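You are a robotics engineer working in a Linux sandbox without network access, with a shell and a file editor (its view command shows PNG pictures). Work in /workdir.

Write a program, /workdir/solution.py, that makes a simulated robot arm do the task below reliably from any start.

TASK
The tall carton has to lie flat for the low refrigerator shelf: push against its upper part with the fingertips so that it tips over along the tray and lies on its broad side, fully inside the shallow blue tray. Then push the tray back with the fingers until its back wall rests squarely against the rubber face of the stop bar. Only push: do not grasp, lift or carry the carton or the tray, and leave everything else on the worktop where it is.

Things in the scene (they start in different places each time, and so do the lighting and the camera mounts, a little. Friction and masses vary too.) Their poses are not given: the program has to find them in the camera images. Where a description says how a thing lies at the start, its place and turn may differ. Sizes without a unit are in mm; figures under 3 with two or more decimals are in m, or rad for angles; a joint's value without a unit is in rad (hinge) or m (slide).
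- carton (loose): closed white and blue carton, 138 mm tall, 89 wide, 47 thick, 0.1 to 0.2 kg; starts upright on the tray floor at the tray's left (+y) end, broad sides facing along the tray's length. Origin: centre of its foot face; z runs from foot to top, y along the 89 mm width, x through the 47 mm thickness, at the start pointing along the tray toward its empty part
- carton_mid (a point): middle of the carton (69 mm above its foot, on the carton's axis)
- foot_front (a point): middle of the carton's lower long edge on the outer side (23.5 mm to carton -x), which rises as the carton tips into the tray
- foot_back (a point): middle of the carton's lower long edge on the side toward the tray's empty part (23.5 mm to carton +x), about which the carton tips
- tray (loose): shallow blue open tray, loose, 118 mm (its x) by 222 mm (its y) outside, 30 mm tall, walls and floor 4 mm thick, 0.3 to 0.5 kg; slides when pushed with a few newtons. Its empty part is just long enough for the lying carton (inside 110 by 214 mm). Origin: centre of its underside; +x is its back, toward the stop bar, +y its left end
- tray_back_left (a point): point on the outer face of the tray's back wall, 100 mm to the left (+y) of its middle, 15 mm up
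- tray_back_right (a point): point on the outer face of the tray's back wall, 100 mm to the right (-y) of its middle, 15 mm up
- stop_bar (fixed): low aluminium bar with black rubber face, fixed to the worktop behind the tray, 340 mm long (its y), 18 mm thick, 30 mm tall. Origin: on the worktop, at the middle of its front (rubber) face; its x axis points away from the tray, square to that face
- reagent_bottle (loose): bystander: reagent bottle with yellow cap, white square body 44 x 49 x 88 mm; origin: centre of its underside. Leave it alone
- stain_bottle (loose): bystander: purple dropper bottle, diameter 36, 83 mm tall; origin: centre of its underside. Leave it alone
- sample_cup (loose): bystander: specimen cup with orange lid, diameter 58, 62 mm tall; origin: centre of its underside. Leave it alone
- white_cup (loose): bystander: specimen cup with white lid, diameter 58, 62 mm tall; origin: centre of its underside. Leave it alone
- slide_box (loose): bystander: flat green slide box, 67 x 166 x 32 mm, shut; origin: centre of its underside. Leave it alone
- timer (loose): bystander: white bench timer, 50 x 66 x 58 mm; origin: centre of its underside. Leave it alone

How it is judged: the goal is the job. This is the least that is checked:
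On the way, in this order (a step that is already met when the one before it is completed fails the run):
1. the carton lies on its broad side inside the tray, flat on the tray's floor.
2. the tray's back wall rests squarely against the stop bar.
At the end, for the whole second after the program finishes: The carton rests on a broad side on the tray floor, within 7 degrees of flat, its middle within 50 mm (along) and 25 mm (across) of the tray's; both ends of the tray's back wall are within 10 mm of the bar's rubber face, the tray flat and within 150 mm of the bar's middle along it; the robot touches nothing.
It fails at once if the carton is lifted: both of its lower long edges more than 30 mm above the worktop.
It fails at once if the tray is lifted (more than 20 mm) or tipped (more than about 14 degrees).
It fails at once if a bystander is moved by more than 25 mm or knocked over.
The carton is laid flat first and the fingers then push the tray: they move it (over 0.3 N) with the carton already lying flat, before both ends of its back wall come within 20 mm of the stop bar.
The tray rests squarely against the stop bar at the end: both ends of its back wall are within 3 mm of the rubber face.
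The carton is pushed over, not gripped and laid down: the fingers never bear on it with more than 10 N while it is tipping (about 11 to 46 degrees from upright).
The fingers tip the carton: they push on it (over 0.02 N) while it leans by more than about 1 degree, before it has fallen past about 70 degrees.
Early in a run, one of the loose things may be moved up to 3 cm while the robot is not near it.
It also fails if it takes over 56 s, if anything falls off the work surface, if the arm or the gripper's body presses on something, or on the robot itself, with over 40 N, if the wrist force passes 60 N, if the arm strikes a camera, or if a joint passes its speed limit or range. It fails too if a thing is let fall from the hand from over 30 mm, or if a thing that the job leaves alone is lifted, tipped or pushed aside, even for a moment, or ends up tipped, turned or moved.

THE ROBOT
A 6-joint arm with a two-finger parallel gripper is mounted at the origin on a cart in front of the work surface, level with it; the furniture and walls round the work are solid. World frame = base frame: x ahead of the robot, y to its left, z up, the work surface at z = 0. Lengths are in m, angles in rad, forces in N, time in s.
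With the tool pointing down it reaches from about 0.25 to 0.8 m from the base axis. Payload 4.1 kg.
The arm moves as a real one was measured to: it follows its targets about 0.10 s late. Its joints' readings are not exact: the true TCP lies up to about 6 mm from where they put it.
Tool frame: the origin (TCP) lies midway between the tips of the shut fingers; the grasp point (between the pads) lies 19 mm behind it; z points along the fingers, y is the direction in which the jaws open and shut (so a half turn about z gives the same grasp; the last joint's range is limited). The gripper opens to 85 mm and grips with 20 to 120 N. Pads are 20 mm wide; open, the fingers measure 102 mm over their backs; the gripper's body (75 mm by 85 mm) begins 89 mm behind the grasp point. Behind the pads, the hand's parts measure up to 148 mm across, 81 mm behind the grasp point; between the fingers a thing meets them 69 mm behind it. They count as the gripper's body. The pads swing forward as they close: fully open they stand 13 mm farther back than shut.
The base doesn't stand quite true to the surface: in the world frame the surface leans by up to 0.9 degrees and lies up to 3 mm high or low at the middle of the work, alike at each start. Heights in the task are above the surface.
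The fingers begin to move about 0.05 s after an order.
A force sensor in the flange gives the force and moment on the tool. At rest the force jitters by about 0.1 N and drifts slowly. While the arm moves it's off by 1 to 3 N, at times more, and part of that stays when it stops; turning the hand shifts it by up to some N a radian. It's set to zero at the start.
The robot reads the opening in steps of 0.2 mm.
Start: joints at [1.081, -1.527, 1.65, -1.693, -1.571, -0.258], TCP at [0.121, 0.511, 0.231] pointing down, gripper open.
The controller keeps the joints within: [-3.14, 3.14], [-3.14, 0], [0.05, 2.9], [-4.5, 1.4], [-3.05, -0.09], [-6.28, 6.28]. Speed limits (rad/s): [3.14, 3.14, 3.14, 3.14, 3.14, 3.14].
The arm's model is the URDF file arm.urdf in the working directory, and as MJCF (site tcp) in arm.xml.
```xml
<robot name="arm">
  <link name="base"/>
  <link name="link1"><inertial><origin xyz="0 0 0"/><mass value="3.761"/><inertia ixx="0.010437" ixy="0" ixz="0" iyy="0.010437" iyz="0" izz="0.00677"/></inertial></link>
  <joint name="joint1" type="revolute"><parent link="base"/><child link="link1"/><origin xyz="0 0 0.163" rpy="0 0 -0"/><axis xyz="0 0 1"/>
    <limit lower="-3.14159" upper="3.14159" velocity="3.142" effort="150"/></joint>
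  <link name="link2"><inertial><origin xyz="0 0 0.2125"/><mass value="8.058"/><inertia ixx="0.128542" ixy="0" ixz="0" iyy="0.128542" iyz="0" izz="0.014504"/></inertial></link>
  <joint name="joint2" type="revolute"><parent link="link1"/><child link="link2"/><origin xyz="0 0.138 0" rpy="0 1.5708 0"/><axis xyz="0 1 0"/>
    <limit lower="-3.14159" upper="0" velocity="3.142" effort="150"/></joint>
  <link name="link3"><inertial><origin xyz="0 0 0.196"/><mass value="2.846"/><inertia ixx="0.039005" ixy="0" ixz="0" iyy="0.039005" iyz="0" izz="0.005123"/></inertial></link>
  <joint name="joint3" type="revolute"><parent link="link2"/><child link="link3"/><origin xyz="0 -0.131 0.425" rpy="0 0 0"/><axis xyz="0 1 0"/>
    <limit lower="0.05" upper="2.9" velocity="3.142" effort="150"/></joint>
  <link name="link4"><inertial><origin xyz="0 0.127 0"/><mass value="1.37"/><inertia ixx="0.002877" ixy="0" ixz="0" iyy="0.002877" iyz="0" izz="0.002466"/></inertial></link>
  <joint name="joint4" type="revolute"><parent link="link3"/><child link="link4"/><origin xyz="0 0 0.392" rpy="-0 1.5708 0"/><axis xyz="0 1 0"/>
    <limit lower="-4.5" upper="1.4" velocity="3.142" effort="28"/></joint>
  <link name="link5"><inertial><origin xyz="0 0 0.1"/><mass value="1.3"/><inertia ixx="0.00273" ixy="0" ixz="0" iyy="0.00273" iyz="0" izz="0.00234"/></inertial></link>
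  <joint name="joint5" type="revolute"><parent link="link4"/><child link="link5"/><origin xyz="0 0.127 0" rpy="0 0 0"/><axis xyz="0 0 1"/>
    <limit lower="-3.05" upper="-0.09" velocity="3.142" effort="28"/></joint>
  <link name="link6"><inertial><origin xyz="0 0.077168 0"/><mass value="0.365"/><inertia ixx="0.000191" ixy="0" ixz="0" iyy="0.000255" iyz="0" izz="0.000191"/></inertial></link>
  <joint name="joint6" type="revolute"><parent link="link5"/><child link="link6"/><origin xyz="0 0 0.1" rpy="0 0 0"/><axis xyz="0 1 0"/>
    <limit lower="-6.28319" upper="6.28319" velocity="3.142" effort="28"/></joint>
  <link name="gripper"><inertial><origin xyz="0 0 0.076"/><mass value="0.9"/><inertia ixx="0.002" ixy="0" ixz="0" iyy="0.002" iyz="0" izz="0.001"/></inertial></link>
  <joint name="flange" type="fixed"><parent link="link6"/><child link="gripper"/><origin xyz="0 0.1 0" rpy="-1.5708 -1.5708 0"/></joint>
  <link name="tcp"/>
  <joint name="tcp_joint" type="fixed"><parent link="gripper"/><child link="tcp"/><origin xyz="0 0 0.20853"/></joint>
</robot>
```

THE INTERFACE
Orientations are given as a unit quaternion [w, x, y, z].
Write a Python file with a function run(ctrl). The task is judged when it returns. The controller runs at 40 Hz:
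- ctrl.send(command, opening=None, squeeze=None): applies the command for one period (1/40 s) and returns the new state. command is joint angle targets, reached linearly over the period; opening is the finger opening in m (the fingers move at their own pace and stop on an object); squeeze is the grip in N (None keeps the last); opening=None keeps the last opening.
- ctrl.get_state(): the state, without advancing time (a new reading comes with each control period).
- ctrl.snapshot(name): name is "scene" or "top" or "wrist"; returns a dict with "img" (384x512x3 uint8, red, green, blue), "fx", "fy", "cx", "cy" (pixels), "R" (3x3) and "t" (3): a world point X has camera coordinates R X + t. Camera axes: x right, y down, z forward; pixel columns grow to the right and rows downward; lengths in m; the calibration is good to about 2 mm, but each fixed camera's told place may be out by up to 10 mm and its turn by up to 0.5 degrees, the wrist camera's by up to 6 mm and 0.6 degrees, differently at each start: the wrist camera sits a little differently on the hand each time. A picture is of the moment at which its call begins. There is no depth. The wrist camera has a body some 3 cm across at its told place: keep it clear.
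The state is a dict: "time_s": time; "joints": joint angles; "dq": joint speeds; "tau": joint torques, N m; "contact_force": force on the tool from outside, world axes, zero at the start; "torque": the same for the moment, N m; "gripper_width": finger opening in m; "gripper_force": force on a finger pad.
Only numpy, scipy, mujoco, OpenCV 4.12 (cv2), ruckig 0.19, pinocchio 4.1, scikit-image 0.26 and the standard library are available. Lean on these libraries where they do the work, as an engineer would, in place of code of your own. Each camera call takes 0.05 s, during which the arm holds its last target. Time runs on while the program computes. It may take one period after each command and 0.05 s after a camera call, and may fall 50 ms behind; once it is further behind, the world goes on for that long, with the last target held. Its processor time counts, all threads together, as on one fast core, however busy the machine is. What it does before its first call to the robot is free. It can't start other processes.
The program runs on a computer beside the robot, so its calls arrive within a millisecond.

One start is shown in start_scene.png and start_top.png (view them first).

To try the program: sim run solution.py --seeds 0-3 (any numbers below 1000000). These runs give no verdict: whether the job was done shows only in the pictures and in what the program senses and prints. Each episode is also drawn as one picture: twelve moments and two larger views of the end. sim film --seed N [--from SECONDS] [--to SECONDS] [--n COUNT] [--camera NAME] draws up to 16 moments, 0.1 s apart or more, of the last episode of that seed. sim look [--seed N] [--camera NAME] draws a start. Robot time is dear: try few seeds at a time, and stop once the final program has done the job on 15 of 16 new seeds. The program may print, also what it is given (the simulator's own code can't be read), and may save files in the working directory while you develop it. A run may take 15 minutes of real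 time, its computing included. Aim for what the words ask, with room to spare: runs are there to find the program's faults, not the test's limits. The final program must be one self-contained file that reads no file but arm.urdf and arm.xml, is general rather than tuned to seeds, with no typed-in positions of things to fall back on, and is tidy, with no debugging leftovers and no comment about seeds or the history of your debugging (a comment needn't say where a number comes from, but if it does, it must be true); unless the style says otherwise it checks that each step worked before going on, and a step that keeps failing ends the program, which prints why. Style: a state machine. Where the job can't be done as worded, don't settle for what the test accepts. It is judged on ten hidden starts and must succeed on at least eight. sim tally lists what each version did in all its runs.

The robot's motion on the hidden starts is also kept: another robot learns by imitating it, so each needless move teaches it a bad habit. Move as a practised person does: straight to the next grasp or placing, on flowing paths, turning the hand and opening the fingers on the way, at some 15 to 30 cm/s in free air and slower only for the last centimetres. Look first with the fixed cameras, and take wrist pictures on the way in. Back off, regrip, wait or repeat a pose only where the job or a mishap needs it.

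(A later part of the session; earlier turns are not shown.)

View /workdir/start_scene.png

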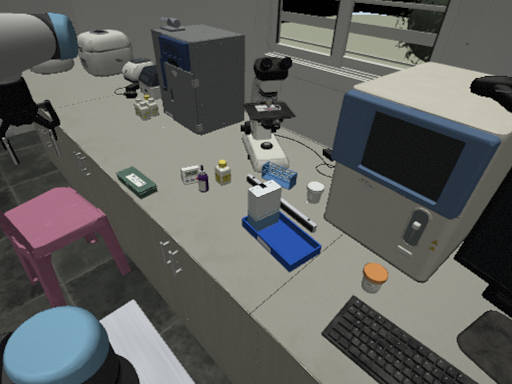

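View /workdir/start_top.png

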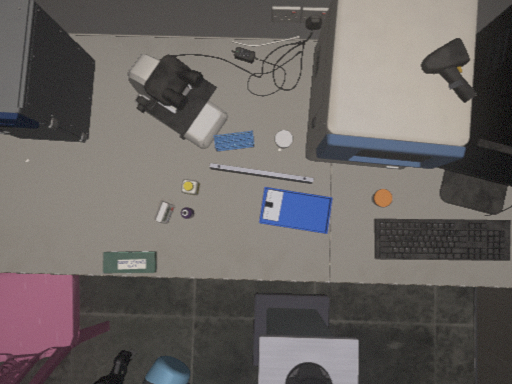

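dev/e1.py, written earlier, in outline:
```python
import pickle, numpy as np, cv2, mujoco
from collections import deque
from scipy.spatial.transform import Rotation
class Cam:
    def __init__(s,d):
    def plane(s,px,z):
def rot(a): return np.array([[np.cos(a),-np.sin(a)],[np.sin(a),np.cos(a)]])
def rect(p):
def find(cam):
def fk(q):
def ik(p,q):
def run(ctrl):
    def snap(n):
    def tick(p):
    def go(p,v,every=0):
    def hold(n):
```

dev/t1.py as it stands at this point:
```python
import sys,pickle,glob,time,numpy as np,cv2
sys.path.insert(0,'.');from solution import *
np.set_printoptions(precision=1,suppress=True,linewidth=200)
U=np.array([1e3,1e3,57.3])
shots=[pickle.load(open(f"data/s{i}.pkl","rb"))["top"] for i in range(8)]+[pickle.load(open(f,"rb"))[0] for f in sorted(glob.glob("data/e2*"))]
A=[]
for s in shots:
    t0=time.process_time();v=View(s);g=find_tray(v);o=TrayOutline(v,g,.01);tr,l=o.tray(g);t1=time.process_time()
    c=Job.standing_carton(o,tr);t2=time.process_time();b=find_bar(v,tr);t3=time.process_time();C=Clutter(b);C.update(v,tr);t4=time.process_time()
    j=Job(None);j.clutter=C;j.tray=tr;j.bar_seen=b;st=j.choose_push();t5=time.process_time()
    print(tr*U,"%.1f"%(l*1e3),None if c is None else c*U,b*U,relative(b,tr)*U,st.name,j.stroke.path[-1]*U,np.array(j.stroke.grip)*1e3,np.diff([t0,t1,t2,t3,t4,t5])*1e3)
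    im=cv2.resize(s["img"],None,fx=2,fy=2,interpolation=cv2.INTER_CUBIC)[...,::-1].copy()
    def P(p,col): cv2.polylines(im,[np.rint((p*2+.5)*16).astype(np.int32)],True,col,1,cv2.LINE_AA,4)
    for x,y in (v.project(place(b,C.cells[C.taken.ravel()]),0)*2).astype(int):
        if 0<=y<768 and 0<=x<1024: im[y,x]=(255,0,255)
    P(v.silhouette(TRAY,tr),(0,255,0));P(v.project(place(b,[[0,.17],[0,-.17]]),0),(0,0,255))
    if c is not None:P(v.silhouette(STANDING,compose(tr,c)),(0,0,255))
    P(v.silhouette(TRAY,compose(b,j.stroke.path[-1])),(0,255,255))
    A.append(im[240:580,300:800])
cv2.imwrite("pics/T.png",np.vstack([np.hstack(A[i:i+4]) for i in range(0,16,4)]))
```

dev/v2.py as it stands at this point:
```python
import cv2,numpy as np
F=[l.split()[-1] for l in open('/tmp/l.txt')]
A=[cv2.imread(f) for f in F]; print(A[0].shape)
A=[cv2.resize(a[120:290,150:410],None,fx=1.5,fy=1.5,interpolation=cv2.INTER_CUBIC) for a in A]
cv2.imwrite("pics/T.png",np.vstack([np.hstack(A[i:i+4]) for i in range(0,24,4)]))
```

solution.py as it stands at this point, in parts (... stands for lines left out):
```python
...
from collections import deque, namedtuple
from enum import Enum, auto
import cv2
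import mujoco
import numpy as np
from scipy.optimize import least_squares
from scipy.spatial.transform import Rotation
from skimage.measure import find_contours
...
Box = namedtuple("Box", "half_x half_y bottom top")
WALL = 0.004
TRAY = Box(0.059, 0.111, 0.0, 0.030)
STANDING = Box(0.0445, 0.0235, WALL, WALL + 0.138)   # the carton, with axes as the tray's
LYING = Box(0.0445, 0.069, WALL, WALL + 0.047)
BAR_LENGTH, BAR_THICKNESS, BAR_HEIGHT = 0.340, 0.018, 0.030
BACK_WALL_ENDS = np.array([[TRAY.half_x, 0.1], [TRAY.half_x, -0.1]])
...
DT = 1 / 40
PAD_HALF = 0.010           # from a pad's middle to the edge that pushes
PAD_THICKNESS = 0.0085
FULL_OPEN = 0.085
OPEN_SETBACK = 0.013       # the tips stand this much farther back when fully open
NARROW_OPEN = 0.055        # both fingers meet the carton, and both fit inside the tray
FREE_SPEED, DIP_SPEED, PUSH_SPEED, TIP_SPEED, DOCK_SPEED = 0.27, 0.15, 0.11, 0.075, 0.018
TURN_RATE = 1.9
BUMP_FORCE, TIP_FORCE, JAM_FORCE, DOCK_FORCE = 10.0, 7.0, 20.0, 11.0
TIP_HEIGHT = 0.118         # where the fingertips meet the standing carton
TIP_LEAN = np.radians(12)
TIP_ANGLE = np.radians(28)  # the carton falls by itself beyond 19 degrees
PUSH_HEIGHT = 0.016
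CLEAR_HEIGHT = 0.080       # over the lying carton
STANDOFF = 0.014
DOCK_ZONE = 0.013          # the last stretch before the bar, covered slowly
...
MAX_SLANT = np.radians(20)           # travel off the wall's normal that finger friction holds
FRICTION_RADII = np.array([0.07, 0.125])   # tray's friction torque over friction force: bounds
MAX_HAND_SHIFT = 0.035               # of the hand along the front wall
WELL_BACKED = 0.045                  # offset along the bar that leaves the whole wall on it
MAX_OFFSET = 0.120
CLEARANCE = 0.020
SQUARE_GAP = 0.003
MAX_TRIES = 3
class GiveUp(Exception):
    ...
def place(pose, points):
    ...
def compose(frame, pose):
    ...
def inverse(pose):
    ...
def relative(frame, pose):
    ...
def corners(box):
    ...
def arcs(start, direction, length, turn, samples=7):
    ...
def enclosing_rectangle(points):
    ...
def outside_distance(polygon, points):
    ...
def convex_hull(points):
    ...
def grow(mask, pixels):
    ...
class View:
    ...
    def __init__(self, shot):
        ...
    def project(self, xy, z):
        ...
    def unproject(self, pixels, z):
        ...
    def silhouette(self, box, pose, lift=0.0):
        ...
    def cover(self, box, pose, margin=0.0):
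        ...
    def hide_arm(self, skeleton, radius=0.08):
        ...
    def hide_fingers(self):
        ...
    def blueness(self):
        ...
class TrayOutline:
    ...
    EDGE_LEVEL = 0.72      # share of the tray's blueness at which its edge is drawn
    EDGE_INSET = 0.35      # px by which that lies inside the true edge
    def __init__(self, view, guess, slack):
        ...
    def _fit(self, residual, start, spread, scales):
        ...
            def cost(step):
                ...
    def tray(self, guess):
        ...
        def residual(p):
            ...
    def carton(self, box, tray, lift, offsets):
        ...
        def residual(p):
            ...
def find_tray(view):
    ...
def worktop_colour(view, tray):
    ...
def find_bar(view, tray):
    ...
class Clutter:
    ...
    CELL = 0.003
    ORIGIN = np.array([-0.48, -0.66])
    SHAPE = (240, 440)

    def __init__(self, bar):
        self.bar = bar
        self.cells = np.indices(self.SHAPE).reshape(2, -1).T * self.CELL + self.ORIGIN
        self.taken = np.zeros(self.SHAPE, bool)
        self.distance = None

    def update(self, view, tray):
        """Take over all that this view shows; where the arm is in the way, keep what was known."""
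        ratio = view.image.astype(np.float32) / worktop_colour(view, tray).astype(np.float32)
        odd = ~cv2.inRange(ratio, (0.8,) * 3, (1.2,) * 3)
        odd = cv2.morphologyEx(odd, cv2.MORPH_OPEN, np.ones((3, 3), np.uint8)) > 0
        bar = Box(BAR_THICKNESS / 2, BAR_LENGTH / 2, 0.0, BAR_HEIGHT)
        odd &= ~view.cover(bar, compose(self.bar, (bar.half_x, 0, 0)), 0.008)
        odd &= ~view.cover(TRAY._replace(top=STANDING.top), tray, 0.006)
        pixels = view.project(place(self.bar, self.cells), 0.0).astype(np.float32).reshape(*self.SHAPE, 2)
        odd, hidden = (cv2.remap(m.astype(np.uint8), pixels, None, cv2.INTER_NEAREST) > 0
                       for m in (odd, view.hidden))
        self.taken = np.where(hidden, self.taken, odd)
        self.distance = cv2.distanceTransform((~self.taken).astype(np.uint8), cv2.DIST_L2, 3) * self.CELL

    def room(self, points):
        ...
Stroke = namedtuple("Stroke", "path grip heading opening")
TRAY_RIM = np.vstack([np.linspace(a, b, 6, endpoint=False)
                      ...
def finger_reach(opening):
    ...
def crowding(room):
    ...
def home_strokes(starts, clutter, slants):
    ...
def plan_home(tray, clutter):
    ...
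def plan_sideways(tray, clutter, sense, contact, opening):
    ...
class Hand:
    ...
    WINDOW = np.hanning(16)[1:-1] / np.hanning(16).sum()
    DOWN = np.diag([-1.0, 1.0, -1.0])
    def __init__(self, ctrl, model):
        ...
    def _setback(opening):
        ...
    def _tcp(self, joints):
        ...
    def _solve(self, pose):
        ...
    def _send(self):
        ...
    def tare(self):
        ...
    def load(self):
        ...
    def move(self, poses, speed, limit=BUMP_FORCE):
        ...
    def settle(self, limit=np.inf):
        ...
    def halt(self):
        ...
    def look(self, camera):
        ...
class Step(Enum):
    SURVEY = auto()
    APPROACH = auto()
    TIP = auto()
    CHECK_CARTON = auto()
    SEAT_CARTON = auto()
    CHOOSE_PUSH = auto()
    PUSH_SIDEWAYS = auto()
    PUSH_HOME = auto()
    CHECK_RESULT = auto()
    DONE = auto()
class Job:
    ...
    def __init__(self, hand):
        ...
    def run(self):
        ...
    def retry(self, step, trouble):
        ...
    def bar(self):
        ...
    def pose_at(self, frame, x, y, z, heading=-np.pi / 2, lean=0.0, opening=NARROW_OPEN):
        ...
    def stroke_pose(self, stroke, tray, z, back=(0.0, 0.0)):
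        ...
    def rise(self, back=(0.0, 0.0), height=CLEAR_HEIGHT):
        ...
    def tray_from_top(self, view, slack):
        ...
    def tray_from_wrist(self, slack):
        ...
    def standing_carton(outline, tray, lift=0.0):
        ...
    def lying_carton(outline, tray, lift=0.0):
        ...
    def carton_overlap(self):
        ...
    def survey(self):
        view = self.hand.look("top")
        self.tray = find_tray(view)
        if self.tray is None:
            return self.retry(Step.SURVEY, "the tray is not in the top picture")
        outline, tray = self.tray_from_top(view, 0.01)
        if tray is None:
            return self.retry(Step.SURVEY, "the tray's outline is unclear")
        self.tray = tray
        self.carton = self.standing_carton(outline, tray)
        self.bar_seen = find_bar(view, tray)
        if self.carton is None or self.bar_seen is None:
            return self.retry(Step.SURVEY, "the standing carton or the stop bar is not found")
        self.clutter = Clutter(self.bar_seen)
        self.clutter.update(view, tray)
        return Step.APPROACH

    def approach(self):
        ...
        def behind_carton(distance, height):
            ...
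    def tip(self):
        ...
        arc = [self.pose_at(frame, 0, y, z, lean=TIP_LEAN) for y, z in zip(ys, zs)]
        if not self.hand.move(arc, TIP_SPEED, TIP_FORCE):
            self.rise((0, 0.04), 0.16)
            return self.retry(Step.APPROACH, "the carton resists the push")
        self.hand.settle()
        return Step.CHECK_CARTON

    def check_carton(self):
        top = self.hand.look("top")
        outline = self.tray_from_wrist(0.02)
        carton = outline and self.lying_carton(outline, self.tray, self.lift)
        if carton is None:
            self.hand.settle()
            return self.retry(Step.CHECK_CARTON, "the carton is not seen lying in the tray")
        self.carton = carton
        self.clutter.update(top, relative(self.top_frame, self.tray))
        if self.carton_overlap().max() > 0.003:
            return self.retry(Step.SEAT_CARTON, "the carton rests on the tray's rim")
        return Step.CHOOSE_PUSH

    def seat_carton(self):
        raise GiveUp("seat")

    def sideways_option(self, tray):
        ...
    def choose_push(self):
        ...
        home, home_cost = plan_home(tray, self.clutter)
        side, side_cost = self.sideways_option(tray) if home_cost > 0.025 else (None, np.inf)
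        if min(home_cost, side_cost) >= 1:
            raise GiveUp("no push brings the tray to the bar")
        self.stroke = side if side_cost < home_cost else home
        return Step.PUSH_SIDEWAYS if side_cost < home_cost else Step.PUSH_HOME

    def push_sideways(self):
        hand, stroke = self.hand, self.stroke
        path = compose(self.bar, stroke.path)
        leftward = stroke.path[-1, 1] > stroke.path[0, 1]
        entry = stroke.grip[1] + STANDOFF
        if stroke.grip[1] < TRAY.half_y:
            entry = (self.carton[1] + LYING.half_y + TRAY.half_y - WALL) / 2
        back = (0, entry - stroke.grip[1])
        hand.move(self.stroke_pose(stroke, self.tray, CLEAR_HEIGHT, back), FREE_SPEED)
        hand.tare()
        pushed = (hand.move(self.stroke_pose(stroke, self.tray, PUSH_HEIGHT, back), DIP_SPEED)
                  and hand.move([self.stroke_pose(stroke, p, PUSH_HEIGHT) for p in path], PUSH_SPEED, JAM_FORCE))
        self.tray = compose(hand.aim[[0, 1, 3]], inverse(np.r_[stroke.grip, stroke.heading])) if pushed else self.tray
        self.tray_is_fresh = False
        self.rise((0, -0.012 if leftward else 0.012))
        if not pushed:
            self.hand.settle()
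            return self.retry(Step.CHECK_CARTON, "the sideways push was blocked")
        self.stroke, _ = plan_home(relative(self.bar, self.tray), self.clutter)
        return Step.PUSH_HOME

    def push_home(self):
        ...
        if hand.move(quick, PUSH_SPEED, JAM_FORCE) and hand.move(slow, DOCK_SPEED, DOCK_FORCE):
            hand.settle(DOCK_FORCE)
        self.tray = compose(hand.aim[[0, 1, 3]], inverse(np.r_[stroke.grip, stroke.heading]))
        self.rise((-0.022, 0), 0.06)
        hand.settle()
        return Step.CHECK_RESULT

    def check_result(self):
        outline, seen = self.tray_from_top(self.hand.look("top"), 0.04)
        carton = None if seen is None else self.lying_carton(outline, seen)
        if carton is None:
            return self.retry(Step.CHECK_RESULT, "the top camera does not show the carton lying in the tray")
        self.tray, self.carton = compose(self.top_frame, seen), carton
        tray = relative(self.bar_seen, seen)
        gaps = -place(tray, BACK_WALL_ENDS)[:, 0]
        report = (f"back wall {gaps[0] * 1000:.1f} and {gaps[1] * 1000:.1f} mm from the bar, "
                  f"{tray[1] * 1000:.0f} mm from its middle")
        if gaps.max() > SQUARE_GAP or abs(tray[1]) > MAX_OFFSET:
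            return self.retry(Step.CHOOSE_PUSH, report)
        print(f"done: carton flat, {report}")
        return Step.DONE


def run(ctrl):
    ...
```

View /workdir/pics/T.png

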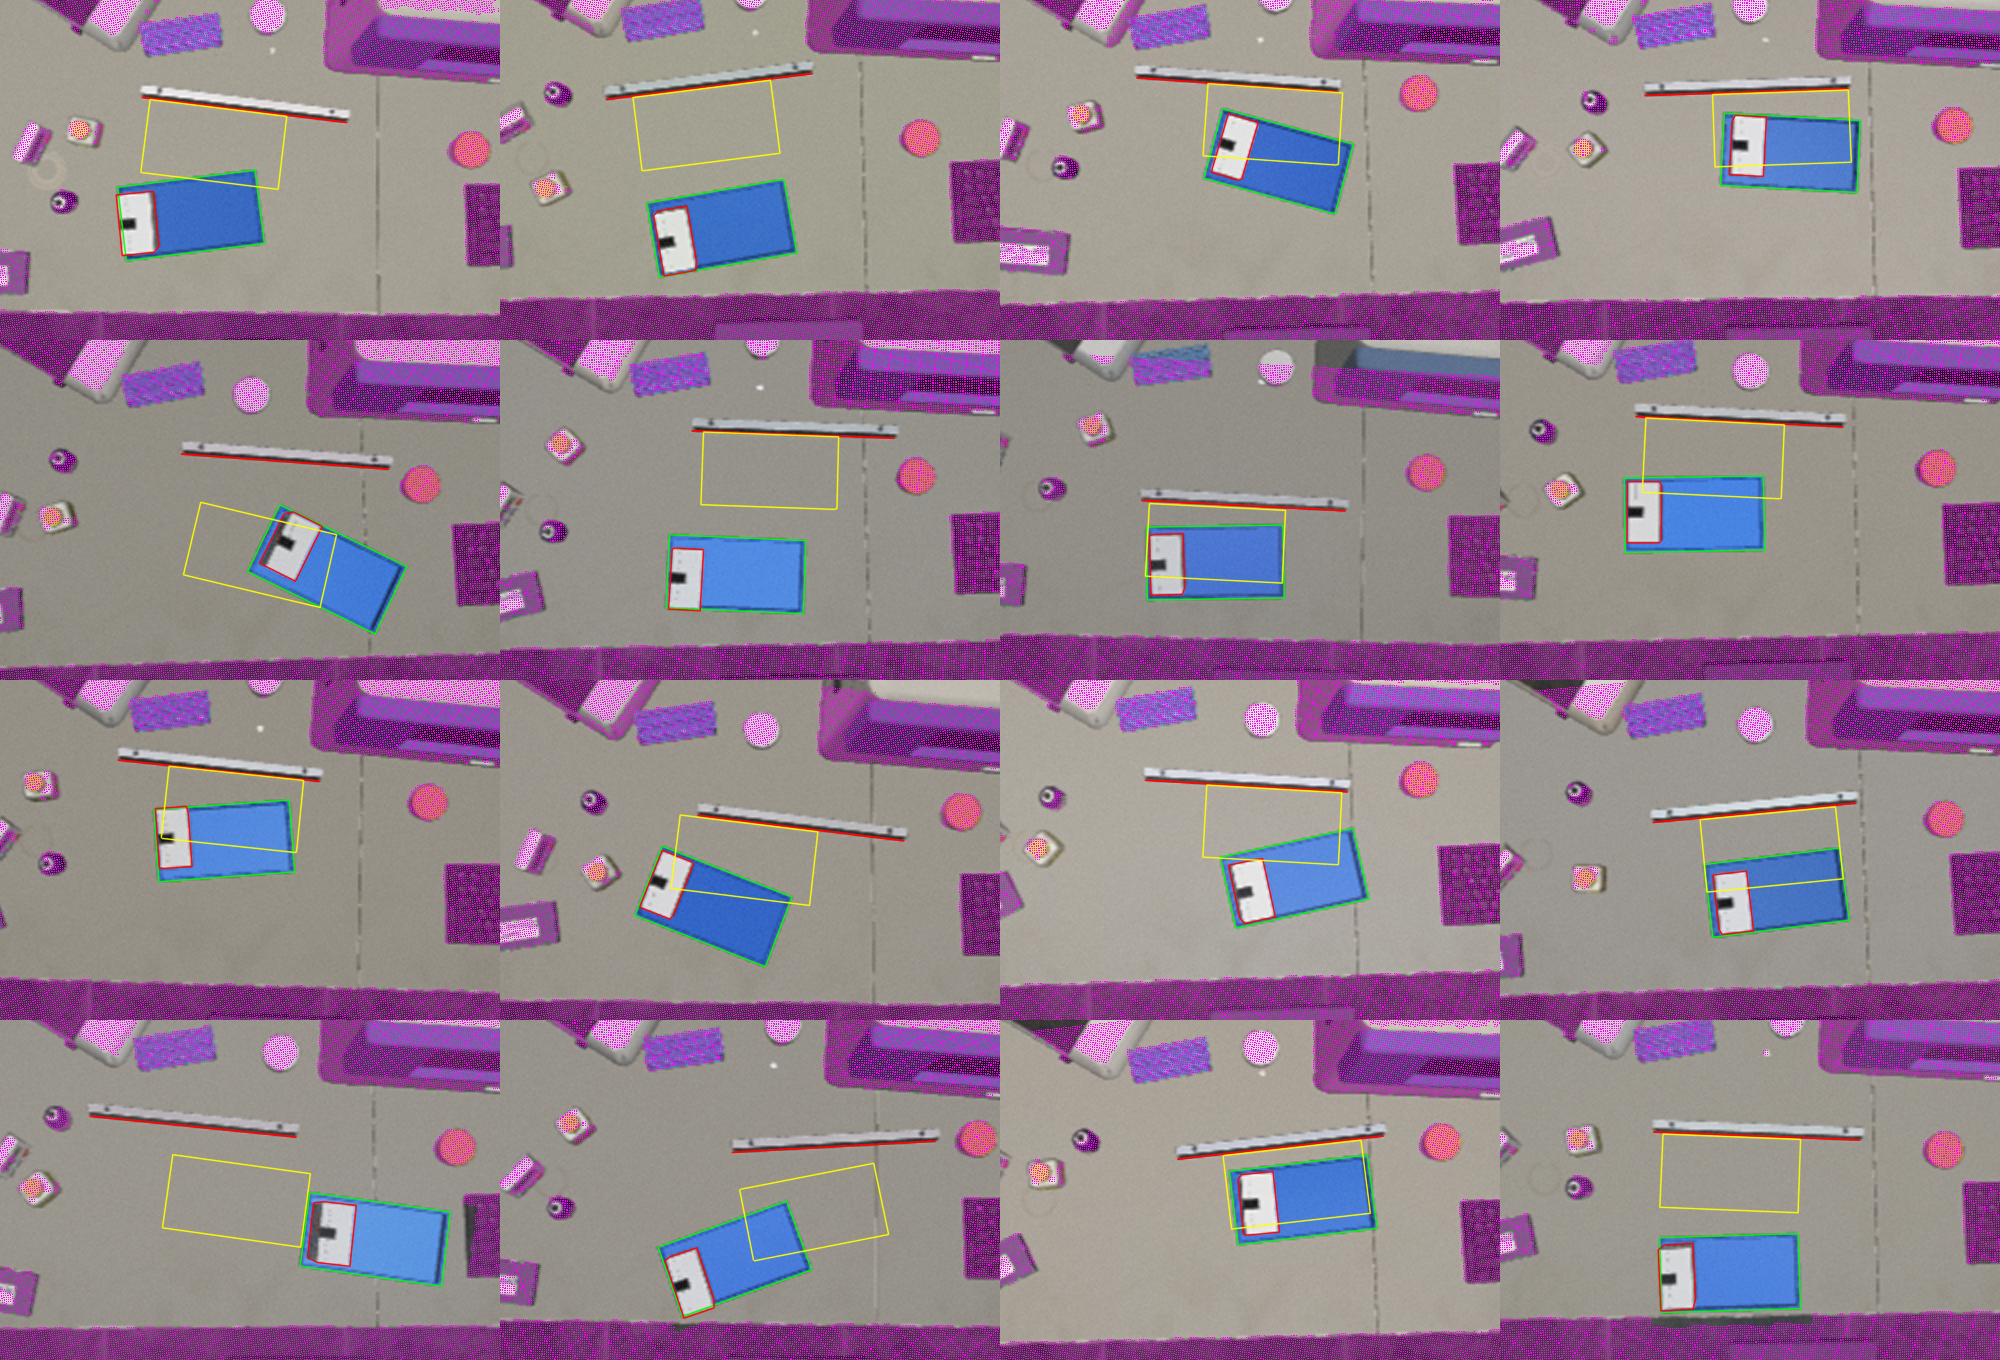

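```bash
cd /workdir; OMP_NUM_THREADS=1 python3 -m cProfile -s cumtime dev/t1.py | grep -A45 ncalls | cut -c1-150 | grep -v importlib;  OMP_NUM_THREADS=1 python3 -m cProfile -s cumtime dev/t1.py | grep solution.py | head -30
cat > dev/e3.py <<'E'
import time,numpy as np,cv2
def run(ctrl):
    q=ctrl.get_state()["joints"];s=ctrl.send(q);print(cv2.getNumThreads())
    for n in (0.1,0.3):
        t=time.process_time();k=0
        while time.process_time()-t<n: np.sin(np.arange(100.)).sum();k+=1
        s2=ctrl.send(q);print(n,k,s2["time_s"]-s["time_s"]);s=s2
E
sim run dev/e3.py --seeds 0; python3 -c "
import time,numpy as np
t=time.process_time();k=0
while time.process_time()-t<.3: np.sin(np.arange(100.)).sum();k+=1
print(k)"
```

```text
   ncalls  tottime  percall  cumtime  percall filename:lineno(function)
    522/1    0.028    0.000    8.858    8.858 {built-in method builtins.exec}
        1    2.884    2.884    8.858    8.858 t1.py:1(<module>)
       77    0.022    0.000    6.071    0.079 __init__.py:1(<module>)
        1    0.002    0.002    2.125    2.125 solution.py:1(<module>)
  506/103    0.004    0.000    1.232    0.012 {built-in method builtins.__import__}
        1    0.001    0.001    1.209    1.209 _optimize.py:1(<module>)
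       80    0.004    0.000    1.204    0.015 _util.py:684(inner)
       80    0.015    0.000    1.199    0.015 least_squares.py:266(least_squares)
    98/68    0.189    0.002    1.020    0.015 {built-in method _imp.exec_dynamic}
       32    0.002    0.000    1.018    0.032 solution.py:204(_fit)
      304    0.026    0.000    0.775    0.003 _numdiff.py:278(approx_derivative)
     1292    0.009    0.000    0.758    0.001 _differentiable_functions.py:413(__call__)
     1292    0.005    0.000    0.745    0.001 least_squares.py:262(__call__)
      924    0.053    0.000    0.736    0.001 solution.py:208(cost)
       16    0.000    0.000    0.719    0.045 solution.py:575(standing_carton)
       16    0.008    0.001    0.718    0.045 solution.py:231(carton)
       64    0.004    0.000    0.664    0.010 least_squares.py:46(call_minpack)
      304    0.022    0.000    0.659    0.002 _numdiff.py:663(_dense_difference)
      911    0.014    0.000    0.622    0.001 _numdiff.py:871(__call__)
     1388    0.036    0.000    0.605    0.000 solution.py:147(silhouette)
     1452    0.341    0.000    0.586    0.000 solution.py:139(project)
9905/9208    0.014    0.000    0.584    0.000 {built-in method builtins.hasattr}
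      368    0.003    0.000    0.563    0.002 _differentiable_functions.py:739(jac)
       16    0.003    0.000    0.552    0.035 solution.py:215(tray)
      368    0.003    0.000    0.549    0.001 _differentiable_functions.py:702(_update_jac)
      224    0.007    0.000    0.544    0.002 _differentiable_functions.py:438(__call__)
        1    0.001    0.001    0.543    0.543 _util.py:1(<module>)
        1    0.001    0.001    0.535    0.535 _array_api.py:1(<module>)
       16    0.068    0.004    0.533    0.033 solution.py:310(update)
       16    0.026    0.002    0.508    0.032 solution.py:269(find_bar)
      700    0.009    0.000    0.484    0.001 solution.py:239(residual)
       64    0.007    0.000    0.415    0.006 {built-in method scipy.optimize._minpack._lmder}
       10    0.000    0.000    0.390    0.039 __init__.py:707(__getattr__)
      112    0.002    0.000    0.344    0.003 _docscrape.py:579(__init__)
       80    0.010    0.000    0.332    0.004 _differentiable_functions.py:533(__init__)
      496    0.007    0.000    0.331    0.001 solution.py:221(residual)
        1    0.000    0.000    0.822    0.822 solution.py:1(<module>)
       32    0.001    0.000    0.543    0.017 solution.py:204(_fit)
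      924    0.028    0.000    0.404    0.000 solution.py:208(cost)
       16    0.000    0.000    0.383    0.024 solution.py:575(standing_carton)
       16    0.005    0.000    0.383    0.024 solution.py:231(carton)
     1452    0.197    0.000    0.329    0.000 solution.py:139(project)
     1388    0.017    0.000    0.316    0.000 solution.py:147(silhouette)
       16    0.045    0.003    0.306    0.019 solution.py:310(update)
       16    0.001    0.000    0.290    0.018 solution.py:215(tray)
       16    0.009    0.001    0.278    0.017 solution.py:269(find_bar)
      700    0.004    0.000    0.263    0.000 solution.py:239(residual)
      496    0.004    0.000    0.178    0.000 solution.py:221(residual)
     2418    0.084    0.000    0.152    0.000 solution.py:66(place)
     1228    0.043    0.000    0.137    0.000 solution.py:112(outside_distance)
       16    0.033    0.002    0.114    0.007 solution.py:179(__init__)
      240    0.001    0.000    0.088    0.000 solution.py:243(<lambda>)
       16    0.004    0.000    0.079    0.005 solution.py:251(find_tray)
       32    0.023    0.001    0.073    0.002 solution.py:168(blueness)
       32    0.028    0.001    0.065    0.002 solution.py:264(worktop_colour)
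      128    0.007    0.000    0.047    0.000 solution.py:151(cover)
      844    0.009    0.000    0.046    0.000 solution.py:74(compose)
       16    0.000    0.000    0.041    0.003 solution.py:671(choose_push)
     1404    0.015    0.000    0.040    0.000 solution.py:119(convex_hull)
       19    0.003    0.000    0.028    0.001 solution.py:347(home_strokes)
        3    0.000    0.000    0.023    0.008 solution.py:661(sideways_option)
        3    0.002    0.001    0.022    0.007 solution.py:373(plan_sideways)
     1409    0.013    0.000    0.019    0.000 solution.py:89(corners)
       16    0.011    0.001    0.015    0.001 solution.py:304(__init__)
       16    0.001    0.000    0.014    0.001 solution.py:367(plan_home)
      111    0.006    0.000    0.012    0.000 solution.py:143(unproject)
seed 0: ran (1.51 s, 0.13 s of it while the program computed)
  peaks (forces smoothed over 0.04 s; joint_speed as a share of its limit): {'wrist_N': 0.02, 'joint_speed': 0.0}
  printed:
    1
    0.1 17826 0.025
    0.3 54375 0.1583
seed 0 drawn, picture: /workdir/pics/film_19_0.png
1 run
32308
```

```bash
cd /workdir; python3 - <<'E'
s=open('solution.py').read()
s=s.replace('''    def update(self, view, tray):''','''    def update(self, view, tray, carton_box, carton):''')
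s=s.replace('''(0.8,) * 3, (1.2,) * 3)''','''(0.85,) * 3, (1.15,) * 3)''')
s=s.replace('''        odd &= ~view.cover(TRAY._replace(top=STANDING.top), tray, 0.006)
''','''        odd &= ~view.cover(TRAY, tray, 0.008) & ~view.cover(carton_box, compose(tray, carton), 0.008)
''')
s=s.replace("self.clutter.update(view, tray)","self.clutter.update(view, tray, STANDING, self.carton)")
s=s.replace("self.clutter.update(top, relative(self.top_frame, self.tray))","self.clutter.update(top, relative(self.top_frame, self.tray), LYING, carton)")
s=s.replace('''        raise GiveUp("seat")
''','''        """Nudge a carton that has landed on the rim off it, with the fingertips above the rim."""
        axis = self.carton_overlap().argmax()
        outward = np.eye(2)[axis] * np.sign(self.carton[axis])
        face = self.carton[:2] + outward * (LYING[axis] + PAD_HALF)
        start, end = face + outward * STANDOFF, face - outward * (self.carton_overlap()[axis] + 0.008)
        heading, low, high = -np.pi / 2 * axis, TRAY.top + 0.014, TIP_HEIGHT
        self.hand.move(self.pose_at(self.tray, *start, high, heading), FREE_SPEED)
        if self.hand.move(self.pose_at(self.tray, *start, low, heading), DIP_SPEED):
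            self.hand.move(self.pose_at(self.tray, *end, low, heading), TIP_SPEED / 2)
        self.rise(outward * STANDOFF, high)
        self.hand.move(self.pose_at(self.tray, 0, 0.04, high, lean=TIP_LEAN), FREE_SPEED)
        self.hand.settle()
        return Step.CHECK_CARTON
''')
open('solution.py','w').write(s)
E
sed -i 's/C.update(v,tr)/C.update(v,tr,STANDING,c)/' dev/t1.py
cat > dev/h.py <<'E'
import sys,pickle,os,numpy as np
sys.path.insert(0,"/workdir")
import solution as S
np.set_printoptions(precision=1,suppress=True,linewidth=200)
U=np.array([1e3,1e3,57.3])
TOUCH=os.path.exists("/workdir/dev/TOUCH")
class C:
    def __init__(s,c): s.c=c;s.log=[];s.snaps=[]
    def get_state(s): return s.c.get_state()
    def send(s,q,opening=None,squeeze=None):
        st=s.c.send(q,opening=opening);s.log.append((np.array(q),st));return st
    def snapshot(s,n):
        d=s.c.snapshot(n);s.snaps.append((n,s.log[-1][1] if s.log else s.c.get_state(),d));return d
def run(ctrl,patch=None):
    c=C(ctrl);m=S.mujoco.MjModel.from_xml_path("arm.xml");h=S.Hand(c,m);j=S.Job(h);ev=[]
    if patch: patch(j)
    for st in S.Step:
        n=st.name.lower()
        if hasattr(j,n):
            def w(f=getattr(j,n),n=n):
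                k=len(c.log);r=f();t=h.state["time_s"]
                F=max([np.linalg.norm(s["contact_force"]) for _,s in c.log[k:]]+[0])
                ev.append((n,t,j.tray,j.carton,j.top_frame,j.lift,j.bar_seen))
                x=""
                if n=="survey" and j.bar_seen is not None: x=f"rel {S.relative(j.bar,j.tray)*U} carton {j.carton*U}"
                if n=="approach": x=f"off {(j.tray-ev[0][2])*U} lift {j.lift*1e3:.1f} carton {j.carton*U}"
                if n=="check_carton": x=f"rel {S.relative(j.bar,j.tray)*U} lift {j.lift*1e3:.1f} carton {j.carton*U} ov {j.carton_overlap()*1e3}"
                if n=="choose_push": x=f"{r.name} to {j.stroke.path[-1]*U} grip {np.array(j.stroke.grip)*1e3}"
                if n=="push_sideways": x=f"rel {S.relative(j.bar,j.tray)*U}"
                if n=="push_home": x=f"plan {j.stroke.path[0]*U}->{j.stroke.path[-1]*U} grip {j.stroke.grip[1]*1e3:.0f} stop {S.relative(j.bar,j.tray)*U}"
                if n=="check_result": x=f"carton {j.carton*U}"
                print(f"{t:5.2f} {n} F{F:.0f} {x}");return r
            setattr(j,n,w)
    try: j.run()
    except S.GiveUp as e: print("STOPPED",e)
    finally:
        tag=int(abs(c.snaps[0][2]["t"][0])*1e6);print("tag",tag)
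        pickle.dump((c.snaps,c.log,ev),open(f"/workdir/data/h_{tag}.pkl","wb"))
    if TOUCH:
        p=h.aim.copy();p[2]=.016;h.move(p,.1);h.settle();h.tare();p[2]=-.015;h.move(p,.01,3);print("touch z %.1f lift %.1f"%(h.aim[2]*1e3,j.lift*1e3),h.aim[:2]*1e3);p[2]=.03;h.move(p,.1,99)
E
touch dev/TOUCH; sim run dev/h.py --seeds 0-2
```

```text
seed 0: ran (12.02 s)
  peaks (forces smoothed over 0.04 s; joint_speed as a share of its limit): {'wrist_N': 18.87, 'joint_speed': 0.65}
  printed:
     0.00 survey F0 rel [-181.5   65.9   14.1] carton [ 1.2 80.7 -1.1]
     1.75 approach F5 off [-1.7 -2.7  0.5] lift 0.7 carton [ 1.2 80.7 -1.1]
     3.55 tip F3 
     3.55 check_carton F0 rel [-180.7   67.1   14.2] lift 3.9 carton [ -3.7 -15.1  -2. ] ov [ -4.4 -21.5]
     3.55 choose_push F0 PUSH_HOME to [-64.   40.4   0. ] grip [-69.  35.]
     7.78 push_home F29 plan [-180.7   67.1   14.2]->[-64.   40.4   0. ] grip 35 stop [-60.3  40.5   0. ]
    done: carton flat, back wall -1.7 and -1.3 mm from the bar, 41 mm from its middle
     7.78 check_result F0 carton [ -5.9 -15.7  -0.8]
    tag 215954
    touch z 0.9 lift 3.9 [523.3 248.1]
seed 1: ran (12.42 s)
  peaks (forces smoothed over 0.04 s; joint_speed as a share of its limit): {'wrist_N': 15.54, 'joint_speed': 0.71}
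  printed:
     0.00 survey F0 rel [-229.9    9.3    2.6] carton [-1.1 72.9  0.2]
     1.55 approach F4 off [  5.9 -14.2  -0.1] lift 0.8 carton [-1.  72.9  0.2]
     3.40 tip F5 
     3.40 check_carton F0 rel [-228.9    9.4    2.9] lift 3.0 carton [  1.2 -21.1  -0.2] ov [ -9.1 -16.7]
     3.40 choose_push F0 PUSH_HOME to [-64.   13.6   0. ] grip [-69.    3.2]
     8.25 push_home F19 plan [-228.9    9.4    2.9]->[-64.   13.6   0. ] grip 3 stop [-54.3  13.5   0. ]
    done: carton flat, back wall -1.4 and -1.9 mm from the bar, 12 mm from its middle
     8.25 check_result F0 carton [ -3.4 -21.9   0.5]
    tag 214087
    touch z 1.3 lift 3.0 [524.4 187.4]
seed 2: ran (12.2 s)
  peaks (forces smoothed over 0.04 s; joint_speed as a share of its limit): {'wrist_N': 21.45, 'joint_speed': 0.69}
  printed:
     0.00 survey F0 rel [-124.3  -74.9  -11.3] carton [-1.8 77.1 -1.1]
     2.50 approach F4 off [-5.  -5.6 -0.2] lift 0.3 carton [-1.8 77.1 -1.1]
     4.33 tip F2 
     4.33 check_carton F0 rel [-122.7  -74.8  -11.3] lift 2.5 carton [ -6.5 -16.1  -1.7] ov [ -2.  -20.6]
     4.33 choose_push F0 PUSH_HOME to [-64.  -59.8   0. ] grip [-69. -35.]
     8.07 push_home F26 plan [-122.7  -74.8  -11.3]->[-64.  -59.8   0. ] grip -35 stop [-59.1 -59.8  -0. ]
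    done: carton flat, back wall -0.8 and -1.5 mm from the bar, -62 mm from its middle
     8.07 check_result F0 carton [ -8.7 -17.4  -1.2]
    tag 222538
    touch z 1.9 lift 2.5 [529.1  68.6]
seed 0 drawn, picture: /workdir/pics/film_22_0.png
seed 1 drawn, picture: /workdir/pics/film_22_1.png
seed 2 drawn, picture: /workdir/pics/film_22_2.png
3 run
```

View /workdir/pics/film_22_0.png

```bash
cd /workdir; cat > dev/pl.py <<'E'
import sys,pickle,numpy as np,cv2
sys.path.insert(0,'.');sys.path.insert(0,'dev');from e1 import fk
from solution import *
sn,log,ev=pickle.load(open(f"data/h_{sys.argv[1]}.pkl","rb"))
t=np.array([s["time_s"] for q,s in log]);X=np.array([fk(s["joints"])[0] for q,s in log]);Q=np.array([fk(q)[0] for q,s in log]);F=np.array([s["contact_force"] for q,s in log])
v=np.r_[0,np.linalg.norm(np.diff(X,axis=0),axis=1)/np.diff(t)]
im=np.full((500,2048,3),255,np.uint8);T=t[-1]
def pl(y,c): cv2.polylines(im,[np.c_[t/T*2040,450-y].astype(np.int32)],False,c,1,cv2.LINE_AA)
for k in range(int(T)+1): cv2.line(im,(int(k/T*2040),0),(int(k/T*2040),500),(220,220,220))
for k in range(5): cv2.line(im,(0,450-100*k),(2048,450-100*k),(220,220,220))
pl(v*1000,(0,0,0));pl(X[:,2]*1000,(255,0,0));pl(np.linalg.norm(F,axis=1)*10,(0,0,255))
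A=[]
for n,s,d in sn:
    a=d["img"][...,::-1].copy();cv2.putText(a,"%.2f"%s["time_s"],(5,20),0,.6,(0,0,255),2);A.append(a)
while len(A)%4:A.append(A[0]*0)
cv2.imwrite("pics/T.png",np.vstack([im]+[np.hstack(A[i:i+4]) for i in range(0,len(A),4)]))
if len(sys.argv)>2:
    k=np.argmax(np.linalg.norm(F,axis=1))
    for i in range(k-14,k+14): print("%.3f"%t[i],np.round(Q[i]*1e3,1),np.round(X[i]*1e3,1),np.round(F[i],1))
E
python3 dev/pl.py 215954 f
```

View /workdir/pics/T.png

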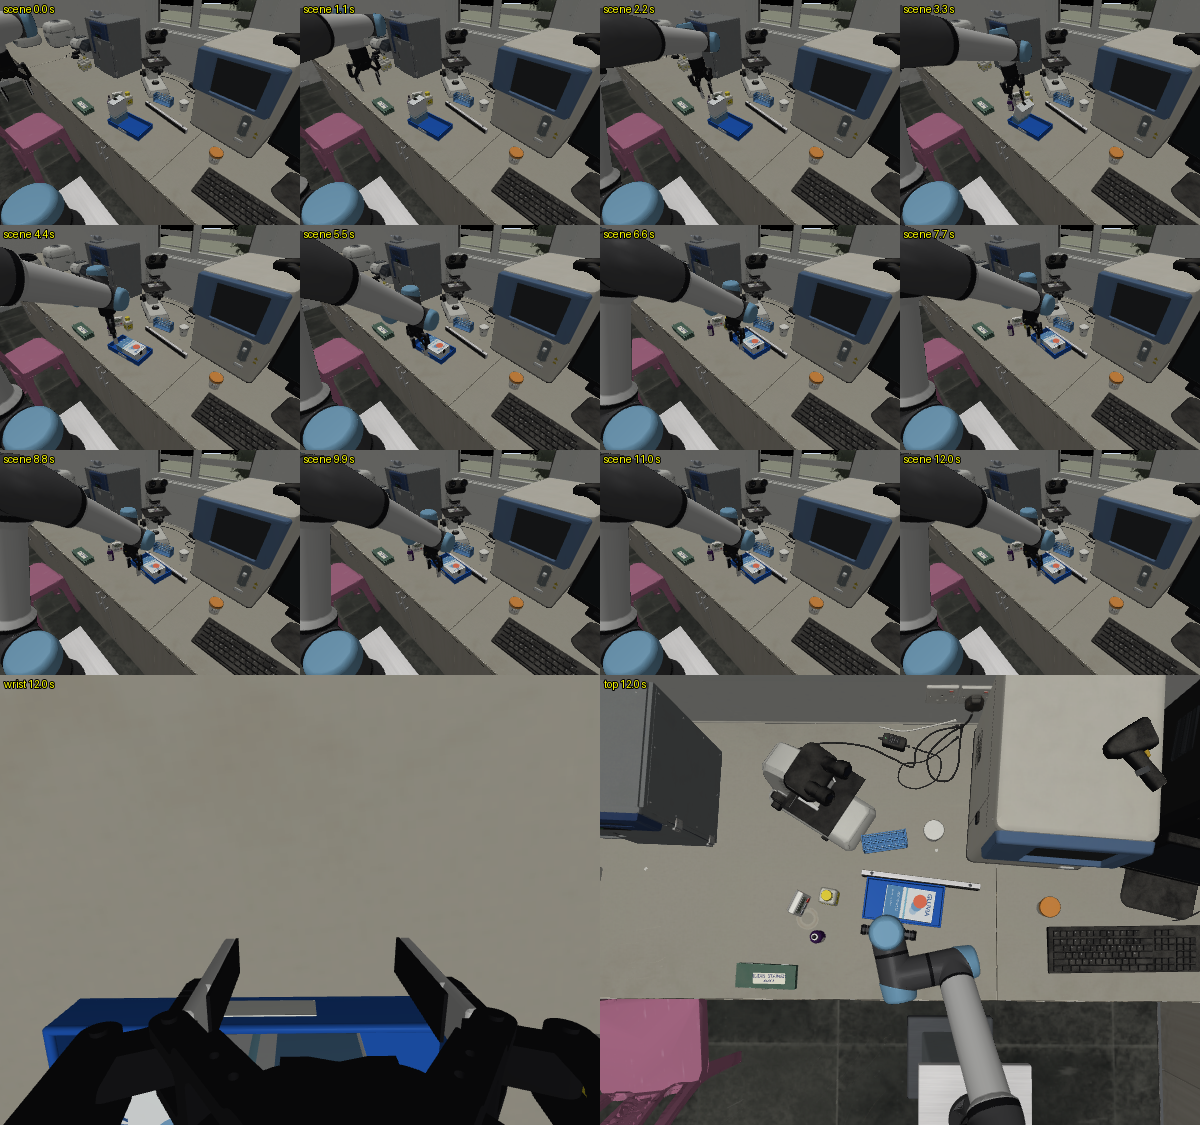

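```text
6.750 [541.4 246.    6.9] [539.6 246.6   6.9] [-8.3 -2.9  1.7]
6.775 [541.8 246.    6.9] [540.1 246.5   6.9] [-8.6 -3.2  1.5]
6.800 [542.3 245.9   6.9] [540.5 246.4   6.9] [-8.9 -3.1  1.6]
6.825 [542.7 245.8   6.9] [540.9 246.3   6.9] [-8.4 -3.2  1.5]
6.850 [543.1 245.8   6.9] [541.4 246.2   6.9] [-8.3 -3.3  1.5]
6.875 [543.6 245.7   6.9] [541.8 246.1   6.9] [-8.7 -3.2  1.7]
6.900 [544.  245.6   6.9] [542.2 246.    6.9] [-8.9 -3.4  2.5]
6.925 [544.5 245.6   6.9] [542.7 245.9   6.9] [-8.9 -3.1  1.9]
6.950 [544.9 245.5   6.9] [543.1 245.9   6.9] [-8.9 -3.5  2.2]
6.975 [545.4 245.5   6.9] [543.6 245.8   6.9] [-8.8 -3.5  2. ]
7.000 [545.8 245.4   6.9] [544.  245.7   6.9] [-8.9 -3.4  1.7]
7.025 [546.3 245.4   6.9] [544.5 245.7   6.9] [-8.7 -4.   1.4]
7.050 [546.7 245.3   6.9] [544.9 245.6   6.9] [-10.4  -3.2   3. ]
7.075 [547.2 245.3   6.9] [545.1 245.6   6.8] [-19.7  -3.7  10.7]
7.100 [545.1 245.6   6.8] [545.1 245.6   6.8] [-24.5  -3.9  14.8]
7.125 [545.  245.6   6.9] [545.1 245.7   6.8] [-22.7  -4.5  13.6]
7.150 [544.8 245.7   6.9] [545.  245.8   6.9] [-16.4  -4.2   7.8]
7.175 [544.4 245.7   7. ] [544.9 245.8   6.9] [-12.3  -3.6   4.2]
7.200 [543.7 245.8   7.1] [544.8 245.8   6.9] [-8.5 -3.4  1.4]
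7.225 [542.7 245.9   7.3] [544.7 245.8   7. ] [-5.9 -3.9 -0.2]
7.250 [541.3 246.1   7.5] [544.3 245.8   7. ] [-5.7 -4.1 -0.8]
7.275 [539.6 246.3   7.8] [543.7 245.8   7.1] [-5.3 -4.1 -0.7]
7.300 [537.6 246.5   8.3] [542.8 245.9   7.2] [-5.1 -4.6 -0.6]
7.325 [535.3 246.7   8.9] [541.6 246.    7.5] [-4.8 -4.5 -0.5]
7.350 [533.  247.    9.8] [540.1 246.2   7.7] [-4.7 -4.4 -0.1]
7.375 [530.7 247.3  11.2] [538.3 246.3   8.1] [-4.7 -4.3 -0.5]
7.400 [528.7 247.5  13.2] [536.3 246.6   8.7] [-5.2 -4.4 -0.3]
7.425 [527.  247.7  16. ] [534.2 246.8   9.6] [-5.8 -4.1 -1.4]
```

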